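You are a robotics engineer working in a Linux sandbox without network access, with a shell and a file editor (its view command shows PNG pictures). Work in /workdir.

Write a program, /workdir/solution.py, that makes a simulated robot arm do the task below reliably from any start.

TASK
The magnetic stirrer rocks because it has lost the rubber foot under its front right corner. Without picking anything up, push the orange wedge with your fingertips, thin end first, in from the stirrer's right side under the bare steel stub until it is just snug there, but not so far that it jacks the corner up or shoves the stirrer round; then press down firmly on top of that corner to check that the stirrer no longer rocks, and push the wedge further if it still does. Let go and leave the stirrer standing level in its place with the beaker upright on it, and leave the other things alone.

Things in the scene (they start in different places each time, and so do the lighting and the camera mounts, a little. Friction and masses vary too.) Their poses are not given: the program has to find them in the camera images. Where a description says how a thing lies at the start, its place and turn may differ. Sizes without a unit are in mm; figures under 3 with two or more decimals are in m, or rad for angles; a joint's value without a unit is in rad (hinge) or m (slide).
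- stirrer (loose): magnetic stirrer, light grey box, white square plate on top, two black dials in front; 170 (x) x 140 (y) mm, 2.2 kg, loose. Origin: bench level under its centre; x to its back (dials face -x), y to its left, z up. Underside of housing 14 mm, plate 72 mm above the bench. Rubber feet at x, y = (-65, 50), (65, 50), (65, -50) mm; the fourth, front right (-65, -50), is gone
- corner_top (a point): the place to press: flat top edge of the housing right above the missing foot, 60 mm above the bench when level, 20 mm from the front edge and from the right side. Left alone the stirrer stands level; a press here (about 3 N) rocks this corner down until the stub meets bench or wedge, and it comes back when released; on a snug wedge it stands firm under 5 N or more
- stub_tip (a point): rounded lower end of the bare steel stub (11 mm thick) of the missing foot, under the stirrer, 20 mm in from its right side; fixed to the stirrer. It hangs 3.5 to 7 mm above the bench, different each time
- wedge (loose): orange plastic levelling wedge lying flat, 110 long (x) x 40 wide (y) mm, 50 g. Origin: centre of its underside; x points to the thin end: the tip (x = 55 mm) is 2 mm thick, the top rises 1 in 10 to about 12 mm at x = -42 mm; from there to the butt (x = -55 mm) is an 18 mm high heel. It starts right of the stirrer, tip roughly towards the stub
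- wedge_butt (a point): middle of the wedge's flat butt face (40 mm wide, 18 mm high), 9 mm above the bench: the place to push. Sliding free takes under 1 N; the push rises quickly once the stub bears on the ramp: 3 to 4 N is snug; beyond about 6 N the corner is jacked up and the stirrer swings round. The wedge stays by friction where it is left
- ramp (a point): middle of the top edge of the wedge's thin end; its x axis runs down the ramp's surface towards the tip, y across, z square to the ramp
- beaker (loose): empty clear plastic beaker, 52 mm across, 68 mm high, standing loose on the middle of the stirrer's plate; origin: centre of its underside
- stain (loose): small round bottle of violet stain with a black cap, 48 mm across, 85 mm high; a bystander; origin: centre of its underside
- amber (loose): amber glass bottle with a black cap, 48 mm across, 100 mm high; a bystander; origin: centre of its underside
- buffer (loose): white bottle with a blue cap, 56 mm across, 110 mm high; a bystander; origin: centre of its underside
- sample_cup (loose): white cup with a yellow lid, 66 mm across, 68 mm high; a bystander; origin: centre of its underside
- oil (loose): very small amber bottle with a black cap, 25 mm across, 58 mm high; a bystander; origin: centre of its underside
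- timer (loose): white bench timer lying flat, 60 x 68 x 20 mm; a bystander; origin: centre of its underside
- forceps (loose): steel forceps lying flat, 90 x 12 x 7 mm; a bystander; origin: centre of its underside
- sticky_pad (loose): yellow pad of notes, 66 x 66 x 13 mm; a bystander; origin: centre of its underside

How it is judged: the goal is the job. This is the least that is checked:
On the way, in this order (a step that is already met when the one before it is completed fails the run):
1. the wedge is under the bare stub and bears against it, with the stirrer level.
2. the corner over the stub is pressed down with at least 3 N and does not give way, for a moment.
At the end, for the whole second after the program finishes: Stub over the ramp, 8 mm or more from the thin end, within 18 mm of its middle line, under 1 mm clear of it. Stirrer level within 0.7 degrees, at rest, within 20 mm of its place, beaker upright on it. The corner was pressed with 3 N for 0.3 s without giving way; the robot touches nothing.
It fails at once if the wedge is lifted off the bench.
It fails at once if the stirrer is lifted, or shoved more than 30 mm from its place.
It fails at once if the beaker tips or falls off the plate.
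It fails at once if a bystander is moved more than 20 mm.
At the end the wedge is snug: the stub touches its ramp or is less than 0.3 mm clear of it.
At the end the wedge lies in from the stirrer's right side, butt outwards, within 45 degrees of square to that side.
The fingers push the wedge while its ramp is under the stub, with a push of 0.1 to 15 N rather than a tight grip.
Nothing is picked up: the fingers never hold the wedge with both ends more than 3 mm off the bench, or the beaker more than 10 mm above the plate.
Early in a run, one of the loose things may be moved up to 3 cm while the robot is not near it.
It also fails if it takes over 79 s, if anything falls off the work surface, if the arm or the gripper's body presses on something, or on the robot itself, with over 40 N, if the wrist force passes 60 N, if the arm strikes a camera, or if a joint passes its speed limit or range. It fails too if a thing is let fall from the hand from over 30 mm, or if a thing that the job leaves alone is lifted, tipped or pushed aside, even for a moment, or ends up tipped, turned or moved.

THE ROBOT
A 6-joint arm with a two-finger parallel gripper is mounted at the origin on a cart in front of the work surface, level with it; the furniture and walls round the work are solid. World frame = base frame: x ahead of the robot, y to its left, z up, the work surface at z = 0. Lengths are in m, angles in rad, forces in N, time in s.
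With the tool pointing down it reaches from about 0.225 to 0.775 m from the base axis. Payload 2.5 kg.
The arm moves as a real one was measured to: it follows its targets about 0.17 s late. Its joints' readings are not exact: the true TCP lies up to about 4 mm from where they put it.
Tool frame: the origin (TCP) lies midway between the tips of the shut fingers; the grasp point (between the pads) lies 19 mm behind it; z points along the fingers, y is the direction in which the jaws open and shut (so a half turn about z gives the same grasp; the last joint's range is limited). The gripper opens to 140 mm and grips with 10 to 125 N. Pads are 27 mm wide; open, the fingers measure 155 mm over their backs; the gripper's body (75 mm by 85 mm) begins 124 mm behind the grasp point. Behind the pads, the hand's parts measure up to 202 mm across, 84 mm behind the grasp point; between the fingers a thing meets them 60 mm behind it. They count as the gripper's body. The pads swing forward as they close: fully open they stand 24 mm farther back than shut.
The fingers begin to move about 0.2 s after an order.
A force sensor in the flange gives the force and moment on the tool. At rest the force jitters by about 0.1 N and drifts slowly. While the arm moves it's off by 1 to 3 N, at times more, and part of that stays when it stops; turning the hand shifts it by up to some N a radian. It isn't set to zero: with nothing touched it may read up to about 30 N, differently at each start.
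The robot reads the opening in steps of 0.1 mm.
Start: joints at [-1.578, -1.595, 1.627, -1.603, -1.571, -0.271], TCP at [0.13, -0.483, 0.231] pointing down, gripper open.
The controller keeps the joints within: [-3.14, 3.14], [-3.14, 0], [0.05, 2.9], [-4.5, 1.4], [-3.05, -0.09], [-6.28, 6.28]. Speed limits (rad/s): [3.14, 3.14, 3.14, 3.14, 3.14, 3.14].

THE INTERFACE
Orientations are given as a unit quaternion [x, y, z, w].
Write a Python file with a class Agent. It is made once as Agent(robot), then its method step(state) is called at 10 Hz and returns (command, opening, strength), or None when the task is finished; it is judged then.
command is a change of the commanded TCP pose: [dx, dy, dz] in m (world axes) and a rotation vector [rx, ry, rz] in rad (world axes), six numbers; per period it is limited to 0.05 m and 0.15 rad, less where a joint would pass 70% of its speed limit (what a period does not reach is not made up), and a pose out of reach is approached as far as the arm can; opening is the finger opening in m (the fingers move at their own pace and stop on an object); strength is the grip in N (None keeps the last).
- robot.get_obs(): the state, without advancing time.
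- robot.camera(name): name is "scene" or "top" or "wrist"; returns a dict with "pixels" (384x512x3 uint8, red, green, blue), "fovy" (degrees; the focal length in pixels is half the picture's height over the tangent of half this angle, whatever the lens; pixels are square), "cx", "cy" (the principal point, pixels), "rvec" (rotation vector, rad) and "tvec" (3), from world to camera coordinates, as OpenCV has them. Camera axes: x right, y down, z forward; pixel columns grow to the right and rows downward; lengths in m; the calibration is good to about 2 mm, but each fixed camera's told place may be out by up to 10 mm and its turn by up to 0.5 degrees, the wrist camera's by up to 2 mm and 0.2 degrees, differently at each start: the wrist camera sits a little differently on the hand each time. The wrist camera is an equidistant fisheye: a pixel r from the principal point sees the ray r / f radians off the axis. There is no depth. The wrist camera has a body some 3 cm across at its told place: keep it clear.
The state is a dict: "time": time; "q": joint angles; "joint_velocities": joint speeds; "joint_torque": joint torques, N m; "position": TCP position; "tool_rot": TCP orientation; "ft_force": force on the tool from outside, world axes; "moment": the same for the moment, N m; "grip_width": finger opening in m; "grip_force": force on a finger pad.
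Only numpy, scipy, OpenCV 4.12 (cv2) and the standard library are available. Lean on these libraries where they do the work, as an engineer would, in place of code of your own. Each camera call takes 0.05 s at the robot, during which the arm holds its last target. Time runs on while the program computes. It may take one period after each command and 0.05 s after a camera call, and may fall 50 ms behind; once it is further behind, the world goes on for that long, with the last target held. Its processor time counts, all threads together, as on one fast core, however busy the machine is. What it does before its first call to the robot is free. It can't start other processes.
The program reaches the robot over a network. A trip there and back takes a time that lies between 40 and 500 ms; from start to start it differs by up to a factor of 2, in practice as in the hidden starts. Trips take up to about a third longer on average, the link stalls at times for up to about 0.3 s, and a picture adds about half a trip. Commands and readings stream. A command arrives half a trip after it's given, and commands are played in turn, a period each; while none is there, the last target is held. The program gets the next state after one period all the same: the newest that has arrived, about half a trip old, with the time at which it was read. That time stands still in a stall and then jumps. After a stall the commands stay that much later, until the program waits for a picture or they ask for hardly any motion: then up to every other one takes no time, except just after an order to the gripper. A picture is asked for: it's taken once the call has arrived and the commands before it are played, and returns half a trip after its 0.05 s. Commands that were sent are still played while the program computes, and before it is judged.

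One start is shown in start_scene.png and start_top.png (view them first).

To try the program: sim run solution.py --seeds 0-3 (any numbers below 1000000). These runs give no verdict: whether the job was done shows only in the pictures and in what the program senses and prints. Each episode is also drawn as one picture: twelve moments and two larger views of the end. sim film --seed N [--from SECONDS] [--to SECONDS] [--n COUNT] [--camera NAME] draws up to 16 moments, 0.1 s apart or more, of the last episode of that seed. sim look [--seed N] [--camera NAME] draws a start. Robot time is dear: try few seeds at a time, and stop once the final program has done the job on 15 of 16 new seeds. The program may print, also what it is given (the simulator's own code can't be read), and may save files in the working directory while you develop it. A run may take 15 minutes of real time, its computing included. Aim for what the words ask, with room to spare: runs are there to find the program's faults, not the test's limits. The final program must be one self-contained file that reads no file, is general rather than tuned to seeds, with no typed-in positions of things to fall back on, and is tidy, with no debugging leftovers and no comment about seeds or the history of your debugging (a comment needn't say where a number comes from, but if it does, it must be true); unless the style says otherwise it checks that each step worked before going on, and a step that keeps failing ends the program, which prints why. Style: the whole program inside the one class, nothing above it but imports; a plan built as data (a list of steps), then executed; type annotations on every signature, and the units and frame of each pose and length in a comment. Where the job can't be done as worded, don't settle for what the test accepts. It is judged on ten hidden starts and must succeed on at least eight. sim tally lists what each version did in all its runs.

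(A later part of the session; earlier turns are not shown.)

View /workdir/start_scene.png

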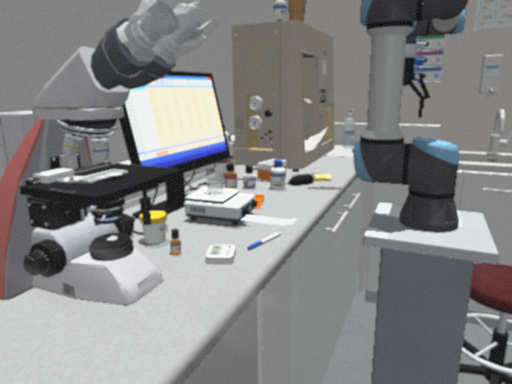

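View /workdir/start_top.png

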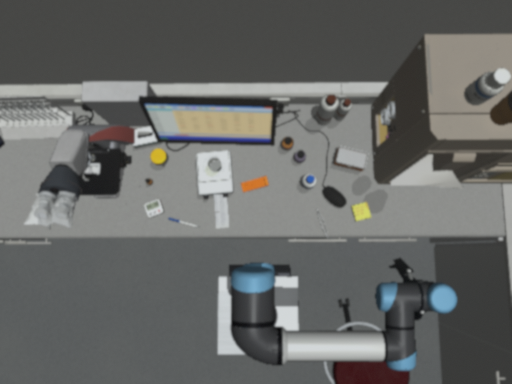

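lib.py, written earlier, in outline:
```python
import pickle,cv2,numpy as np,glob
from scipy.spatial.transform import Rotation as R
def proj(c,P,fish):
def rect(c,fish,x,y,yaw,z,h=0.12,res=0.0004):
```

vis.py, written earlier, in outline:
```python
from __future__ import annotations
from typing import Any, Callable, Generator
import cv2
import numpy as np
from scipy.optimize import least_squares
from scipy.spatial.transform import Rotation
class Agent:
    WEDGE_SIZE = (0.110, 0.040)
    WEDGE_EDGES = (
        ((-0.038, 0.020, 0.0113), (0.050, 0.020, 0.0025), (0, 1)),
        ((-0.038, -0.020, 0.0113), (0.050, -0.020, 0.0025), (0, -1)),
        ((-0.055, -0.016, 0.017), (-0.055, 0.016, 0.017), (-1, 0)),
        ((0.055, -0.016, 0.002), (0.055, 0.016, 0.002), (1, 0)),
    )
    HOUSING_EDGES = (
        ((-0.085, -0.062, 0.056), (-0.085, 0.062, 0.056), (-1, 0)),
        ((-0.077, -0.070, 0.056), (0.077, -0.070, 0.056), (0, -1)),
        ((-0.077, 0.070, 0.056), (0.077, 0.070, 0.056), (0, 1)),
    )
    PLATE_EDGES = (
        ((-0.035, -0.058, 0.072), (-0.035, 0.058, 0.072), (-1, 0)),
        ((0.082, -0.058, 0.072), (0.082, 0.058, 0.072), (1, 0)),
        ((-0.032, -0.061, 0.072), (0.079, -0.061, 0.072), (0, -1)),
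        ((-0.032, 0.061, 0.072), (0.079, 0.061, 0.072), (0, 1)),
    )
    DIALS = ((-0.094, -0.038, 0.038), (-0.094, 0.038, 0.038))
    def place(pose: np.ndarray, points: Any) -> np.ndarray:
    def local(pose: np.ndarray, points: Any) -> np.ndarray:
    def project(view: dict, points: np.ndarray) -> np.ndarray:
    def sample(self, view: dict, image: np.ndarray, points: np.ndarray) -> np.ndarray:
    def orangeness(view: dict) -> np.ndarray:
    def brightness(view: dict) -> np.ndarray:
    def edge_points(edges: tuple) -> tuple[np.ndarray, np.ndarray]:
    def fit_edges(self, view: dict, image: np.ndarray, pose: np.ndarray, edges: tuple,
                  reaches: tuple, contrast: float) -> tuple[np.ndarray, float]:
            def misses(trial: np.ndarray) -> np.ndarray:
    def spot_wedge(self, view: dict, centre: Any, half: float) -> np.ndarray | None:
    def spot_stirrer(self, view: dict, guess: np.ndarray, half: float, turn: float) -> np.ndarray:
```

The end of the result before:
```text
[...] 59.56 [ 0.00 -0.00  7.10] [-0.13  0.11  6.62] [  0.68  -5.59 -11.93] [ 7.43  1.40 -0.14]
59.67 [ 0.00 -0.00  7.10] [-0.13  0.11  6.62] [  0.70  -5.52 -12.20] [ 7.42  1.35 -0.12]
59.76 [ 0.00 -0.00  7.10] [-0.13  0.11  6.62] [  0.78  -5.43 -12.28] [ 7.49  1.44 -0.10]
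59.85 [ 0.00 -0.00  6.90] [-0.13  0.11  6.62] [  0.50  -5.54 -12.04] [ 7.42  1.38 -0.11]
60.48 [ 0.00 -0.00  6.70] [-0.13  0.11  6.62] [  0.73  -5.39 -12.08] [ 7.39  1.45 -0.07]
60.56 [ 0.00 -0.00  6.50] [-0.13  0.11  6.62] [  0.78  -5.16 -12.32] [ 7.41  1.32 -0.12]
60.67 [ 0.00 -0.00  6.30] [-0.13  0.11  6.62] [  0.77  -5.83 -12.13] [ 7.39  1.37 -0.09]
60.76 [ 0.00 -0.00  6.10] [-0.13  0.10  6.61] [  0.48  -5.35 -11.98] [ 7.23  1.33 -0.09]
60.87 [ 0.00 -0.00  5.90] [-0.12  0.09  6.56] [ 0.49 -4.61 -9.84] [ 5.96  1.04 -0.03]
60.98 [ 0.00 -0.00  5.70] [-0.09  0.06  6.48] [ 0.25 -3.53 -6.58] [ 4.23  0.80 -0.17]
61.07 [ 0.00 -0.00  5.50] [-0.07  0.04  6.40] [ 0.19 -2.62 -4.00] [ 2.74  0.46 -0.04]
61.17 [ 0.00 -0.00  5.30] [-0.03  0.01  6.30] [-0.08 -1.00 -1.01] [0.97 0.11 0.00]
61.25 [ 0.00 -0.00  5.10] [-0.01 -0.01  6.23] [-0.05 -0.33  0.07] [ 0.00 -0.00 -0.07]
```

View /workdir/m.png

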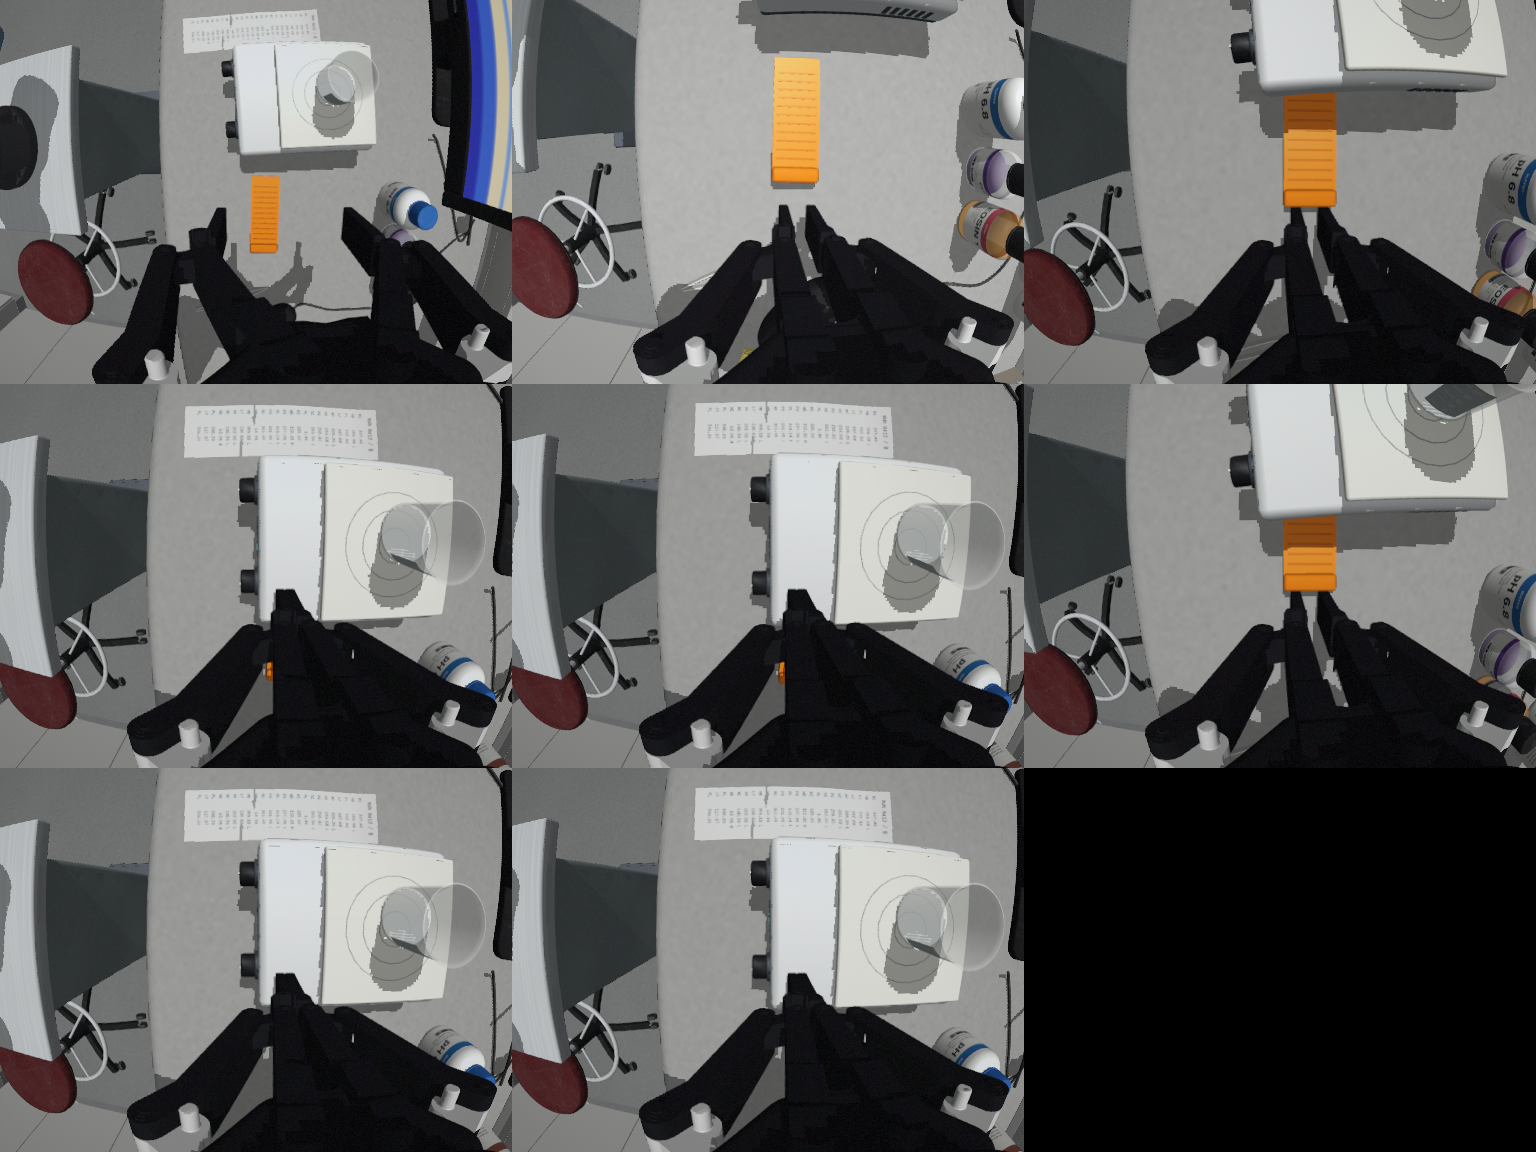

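```bash
cd /workdir; cat > v6.py <<'E'
from lib import *
from vis import Agent
np.set_printoptions(precision=4,suppress=True)
log,pics=pickle.load(open(glob.glob('d/p2_*')[0],'rb'))
a=Agent()
for tag in('loose','push','snug'):
    L=[l for l in log if l[0]==tag][-55:]
    T=R.from_quat(L[0][1]['tool_rot']).inv()
    F=T.apply([l[1]['ft_force'] for l in L]); M=T.apply([l[1]['moment'] for l in L])
    print(tag,1/np.polyfit(M[:,1],F[:,0],1)[0],1/np.polyfit(M[:,0],F[:,1],1)[0])
w=a.spot_wedge(pics[0][1],(0.5,0),0.45);g=np.r_[a.place(w,[.14,-.065,0])[:2],w[2]-np.pi/2]
print(w,a.spot_stirrer(pics[0][1],g,.06,.45))
S=np.array([0.50459696,0.05213175,0.05959263])
for t,v in pics[1:]: print(t,a.fit_edges(v,a.brightness(v),S,a.HOUSING_EDGES+a.PLATE_EDGES,(.004,.003,.002,.002),0.04))
E
python3 v6.py; mkdir -p looks; for s in $(seq 10 49); do f=$(sim look --seed $s --camera top | cut -d' ' -f2); mv $f looks/$s.png; done
cat > v7.py <<'E'
from lib import *
from vis import Agent
np.set_printoptions(precision=3,suppress=True)
a=Agent(); v=pickle.load(open('d/p0.pkl','rb'))[1]['top']; v['fisheye']=False; ims=[]
for s in range(10,50):
    v['pixels']=cv2.imread(f'looks/{s}.png')[...,::-1]
    w=a.spot_wedge(v,(0.5,0),0.45)
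    if w is None: print(s,'none'); continue
    g=np.r_[a.place(w,[.14,-.065,0])[:2],w[2]-np.pi/2]; S=a.spot_stirrer(v,g,.06,.6)
    print(s,w,S,a.local(w,a.place(S,[-.065,-.05,0]))[:2]*1e3,'%.0f'%np.degrees(w[2]-S[2]-np.pi/2))
    im=cv2.resize(v['pixels'][...,::-1],None,fx=1.3,fy=1.3)
    for P,E in((S,a.HOUSING_EDGES),(w,a.WEDGE_EDGES)):
        for p in a.project(v,a.place(P,a.edge_points(E)[0][::3])): cv2.circle(im,tuple((p*1.3).astype(int)),0,(255,0,0),-1)
    ims.append(im[160:310,210:450])
ims+=[ims[0]*0]*(-len(ims)%7)
cv2.imwrite('m.png',np.vstack([np.hstack(ims[i:i+7]) for i in range(0,len(ims),7)]))
E
python3 v7.py
```

View /workdir/m.png

```text
loose 0.29343778598644976 -0.3478268749144497
push 0.33211400222805787 -0.21135754414260338
snug 0.4187420933816975 -0.33369061294037955
[ 0.466  -0.111   1.5708] [0.5152 0.0519 0.075 ]
 (array([0.5046, 0.0521, 0.0596]), np.float64(0.7086092715231788))
 (array([0.5046, 0.0521, 0.0596]), 0.0)
fast (array([0.5049, 0.0503, 0.053 ]), np.float64(0.8478260869565217))
loose (array([0.5036, 0.0499, 0.0734]), np.float64(0.7980132450331126))
loose (array([0.5033, 0.0496, 0.0726]), np.float64(0.7781456953642384))
push (array([0.5047, 0.0515, 0.0578]), np.float64(0.9451219512195121))
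snug (array([0.5038, 0.0502, 0.0749]), np.float64(0.7649006622516556))
snug (array([0.5037, 0.0501, 0.0757]), np.float64(0.7450331125827815))
10 [0.462 0.067 1.768] [0.491 0.212 0.192] [86.366  8.269] 0
11 [ 0.416 -0.058  1.768] [0.468 0.108 0.017] [115.322 -10.705] 10
12 [0.483 0.128 1.736] [0.53  0.279 0.02 ] [101.029   0.316] 8
13 [0.476 0.086 1.849] [0.514 0.24  0.098] [99.938 -5.872] 10
14 [ 0.422 -0.046  1.529] [0.492 0.099 0.058] [91.721 -4.518] -6
15 [0.439 0.038 1.893] [0.474 0.198 0.142] [103.158 -10.524] 10
16 [0.411 0.032 1.504] [0.478 0.177 0.103] [88.565 -1.791] -10
17 [ 0.483 -0.026  1.789] [0.535 0.135 0.109] [103.194 -15.661] 6
18 [ 0.416 -0.01   1.631] [0.474 0.135 0.056] [92.316 -1.761] 0
19 [0.438 0.074 1.571] [0.491 0.218 0.03 ] [91.711 10.586] -2
20 [0.456 0.01  1.816] [0.509 0.179 0.135] [108.499 -22.284] 6
21 [0.418 0.128 1.778] [0.468 0.279 0.027] [99.58 -7.84] 10
22 [ 0.481 -0.041  1.544] [0.514 0.102 0.144] [83.828 25.806] -10
23 [0.425 0.002 1.688] [0.477 0.161 0.007] [108.926  -0.197] 6
24 [ 0.494 -0.082  1.805] [0.54  0.063 0.124] [87.949 -7.941] 6
25 [0.487 0.051 1.571] [0.533 0.203 0.205] [90.223  7.383] -12
26 [0.481 0.07  1.782] [0.521 0.223 0.171] [94.398 -4.128] 2
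27 [ 0.479 -0.039  1.571] [0.526 0.126 0.065] [110.789  14.27 ] -4
28 [0.434 0.039 1.645] [0.499 0.18  0.069] [86.276 -9.731] 0
29 [ 0.445 -0.041  1.474] [0.515 0.116 0.074] [102.363   0.578] -10
30 [ 0.462 -0.036  1.667] [0.499 0.122 0.126] [101.707  10.886] -2
31 [ 0.447 -0.007  1.893] [0.509 0.161 0.107] [104.975 -37.904] 12
32 [0.433 0.11  1.806] [0.473 0.25  0.091] [86.887  0.36 ] 8
33 [ 0.402 -0.069  1.571] [0.463 0.077 0.065] [91.611  0.996] -4
34 [0.439 0.096 1.776] [0.47  0.243 0.165] [90.801  6.024] 2
35 [0.42  0.092 1.914] [0.468 0.26  0.198] [102.631 -30.236] 8
36 [0.445 0.058 1.571] [0.496 0.213 0.1  ] [98.483  8.221] -6
37 [ 0.426 -0.04   1.611] [0.474 0.103 0.14 ] [84.553  6.823] -6
38 [ 0.409 -0.012  1.713] [0.47  0.14  0.137] [ 92.246 -15.761] 0
39 [0.418 0.038 1.857] [0.458 0.205 0.106] [111.028 -11.956] 10
40 [ 0.44  -0.036  1.809] [0.502 0.134 0.094] [110.836 -29.413] 8
41 [0.437 0.111 1.706] [0.48  0.27  0.201] [97.858 -2.606] -4
42 [0.462 0.021 1.571] [0.498 0.169 0.135] [89.829 22.039] -8
43 [ 0.429 -0.113  1.768] [0.471 0.04  0.192] [92.296 -5.761] 0
44 [ 0.465 -0.099  1.877] [0.484 0.066 0.231] [106.827   0.67 ] 4
45 [0.43  0.073 1.753] [0.461 0.227 0.212] [93.89   4.648] -2
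46 [ 0.47  -0.146  1.745] [0.525 0.01  0.17 ] [ 94.246 -15.771] 0
47 [ 0.446 -0.039  1.666] [0.507 0.127 0.055] [112.223  -8.844] 2
48 [0.487 0.122 1.869] [0.513 0.278 0.188] [98.767 -1.087] 6
49 [ 0.421 -0.092  1.713] [0.484 0.056 0.102] [ 89.921 -15.958] 2
```

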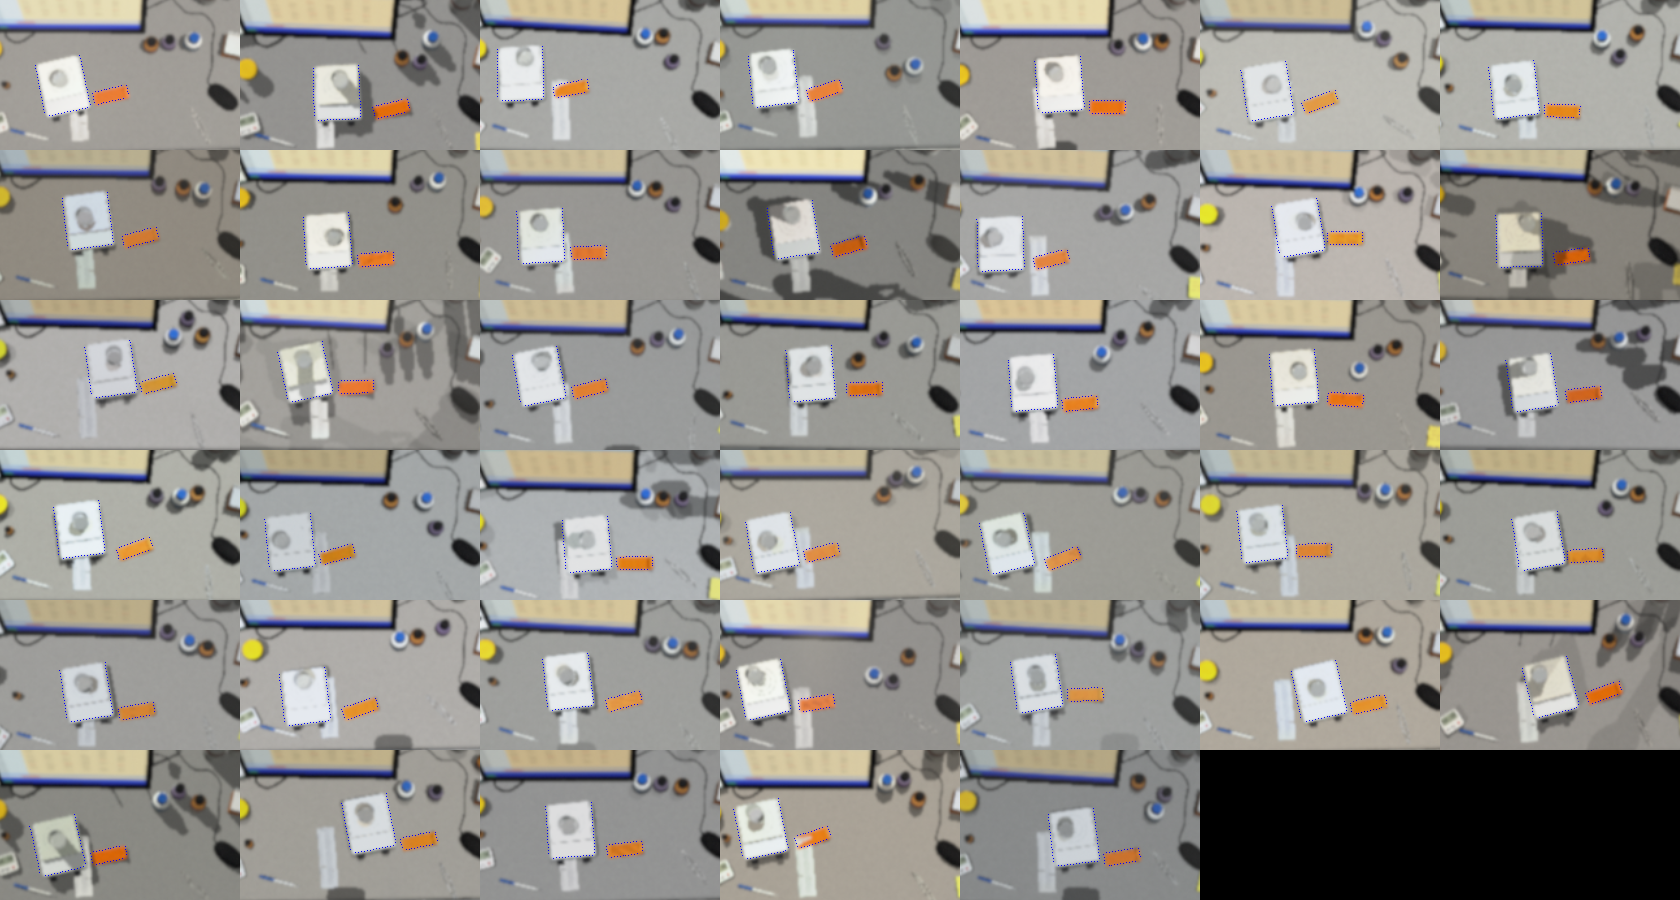

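```bash
cd /workdir; cat > v8.py <<'E'
from lib import *
from vis import Agent
a=Agent(); v=pickle.load(open('d/p0.pkl','rb'))[1]['top']; v['fisheye']=False; ims=[]
for s in (29,27,22,33,41,24,14,30,47,25,46,17):
    v['pixels']=cv2.imread(f'looks/{s}.png')[...,::-1]
    w=a.spot_wedge(v,(0.5,0),0.45)
    g=np.r_[a.place(w,[.14,-.065,0])[:2],w[2]-np.pi/2]; S=a.spot_stirrer(v,g,.06,.6)
    c=a.place(S,[-.065,-.2,0])
    im=rect(v,0,c[0],c[1],S[2],.09,h=.2,res=.001)
    for k in range(0,400,50): cv2.line(im,(k,0),(k,400),(0,0,255) if k==200 else (200,200,200))
    cv2.putText(im,str(s),(5,20),0,.7,(0,0,255)); ims.append(im)
cv2.imwrite('m.png',np.vstack([np.hstack(ims[i:i+4]) for i in range(0,len(ims),4)]))
E
python3 v8.py
```

View /workdir/m.png

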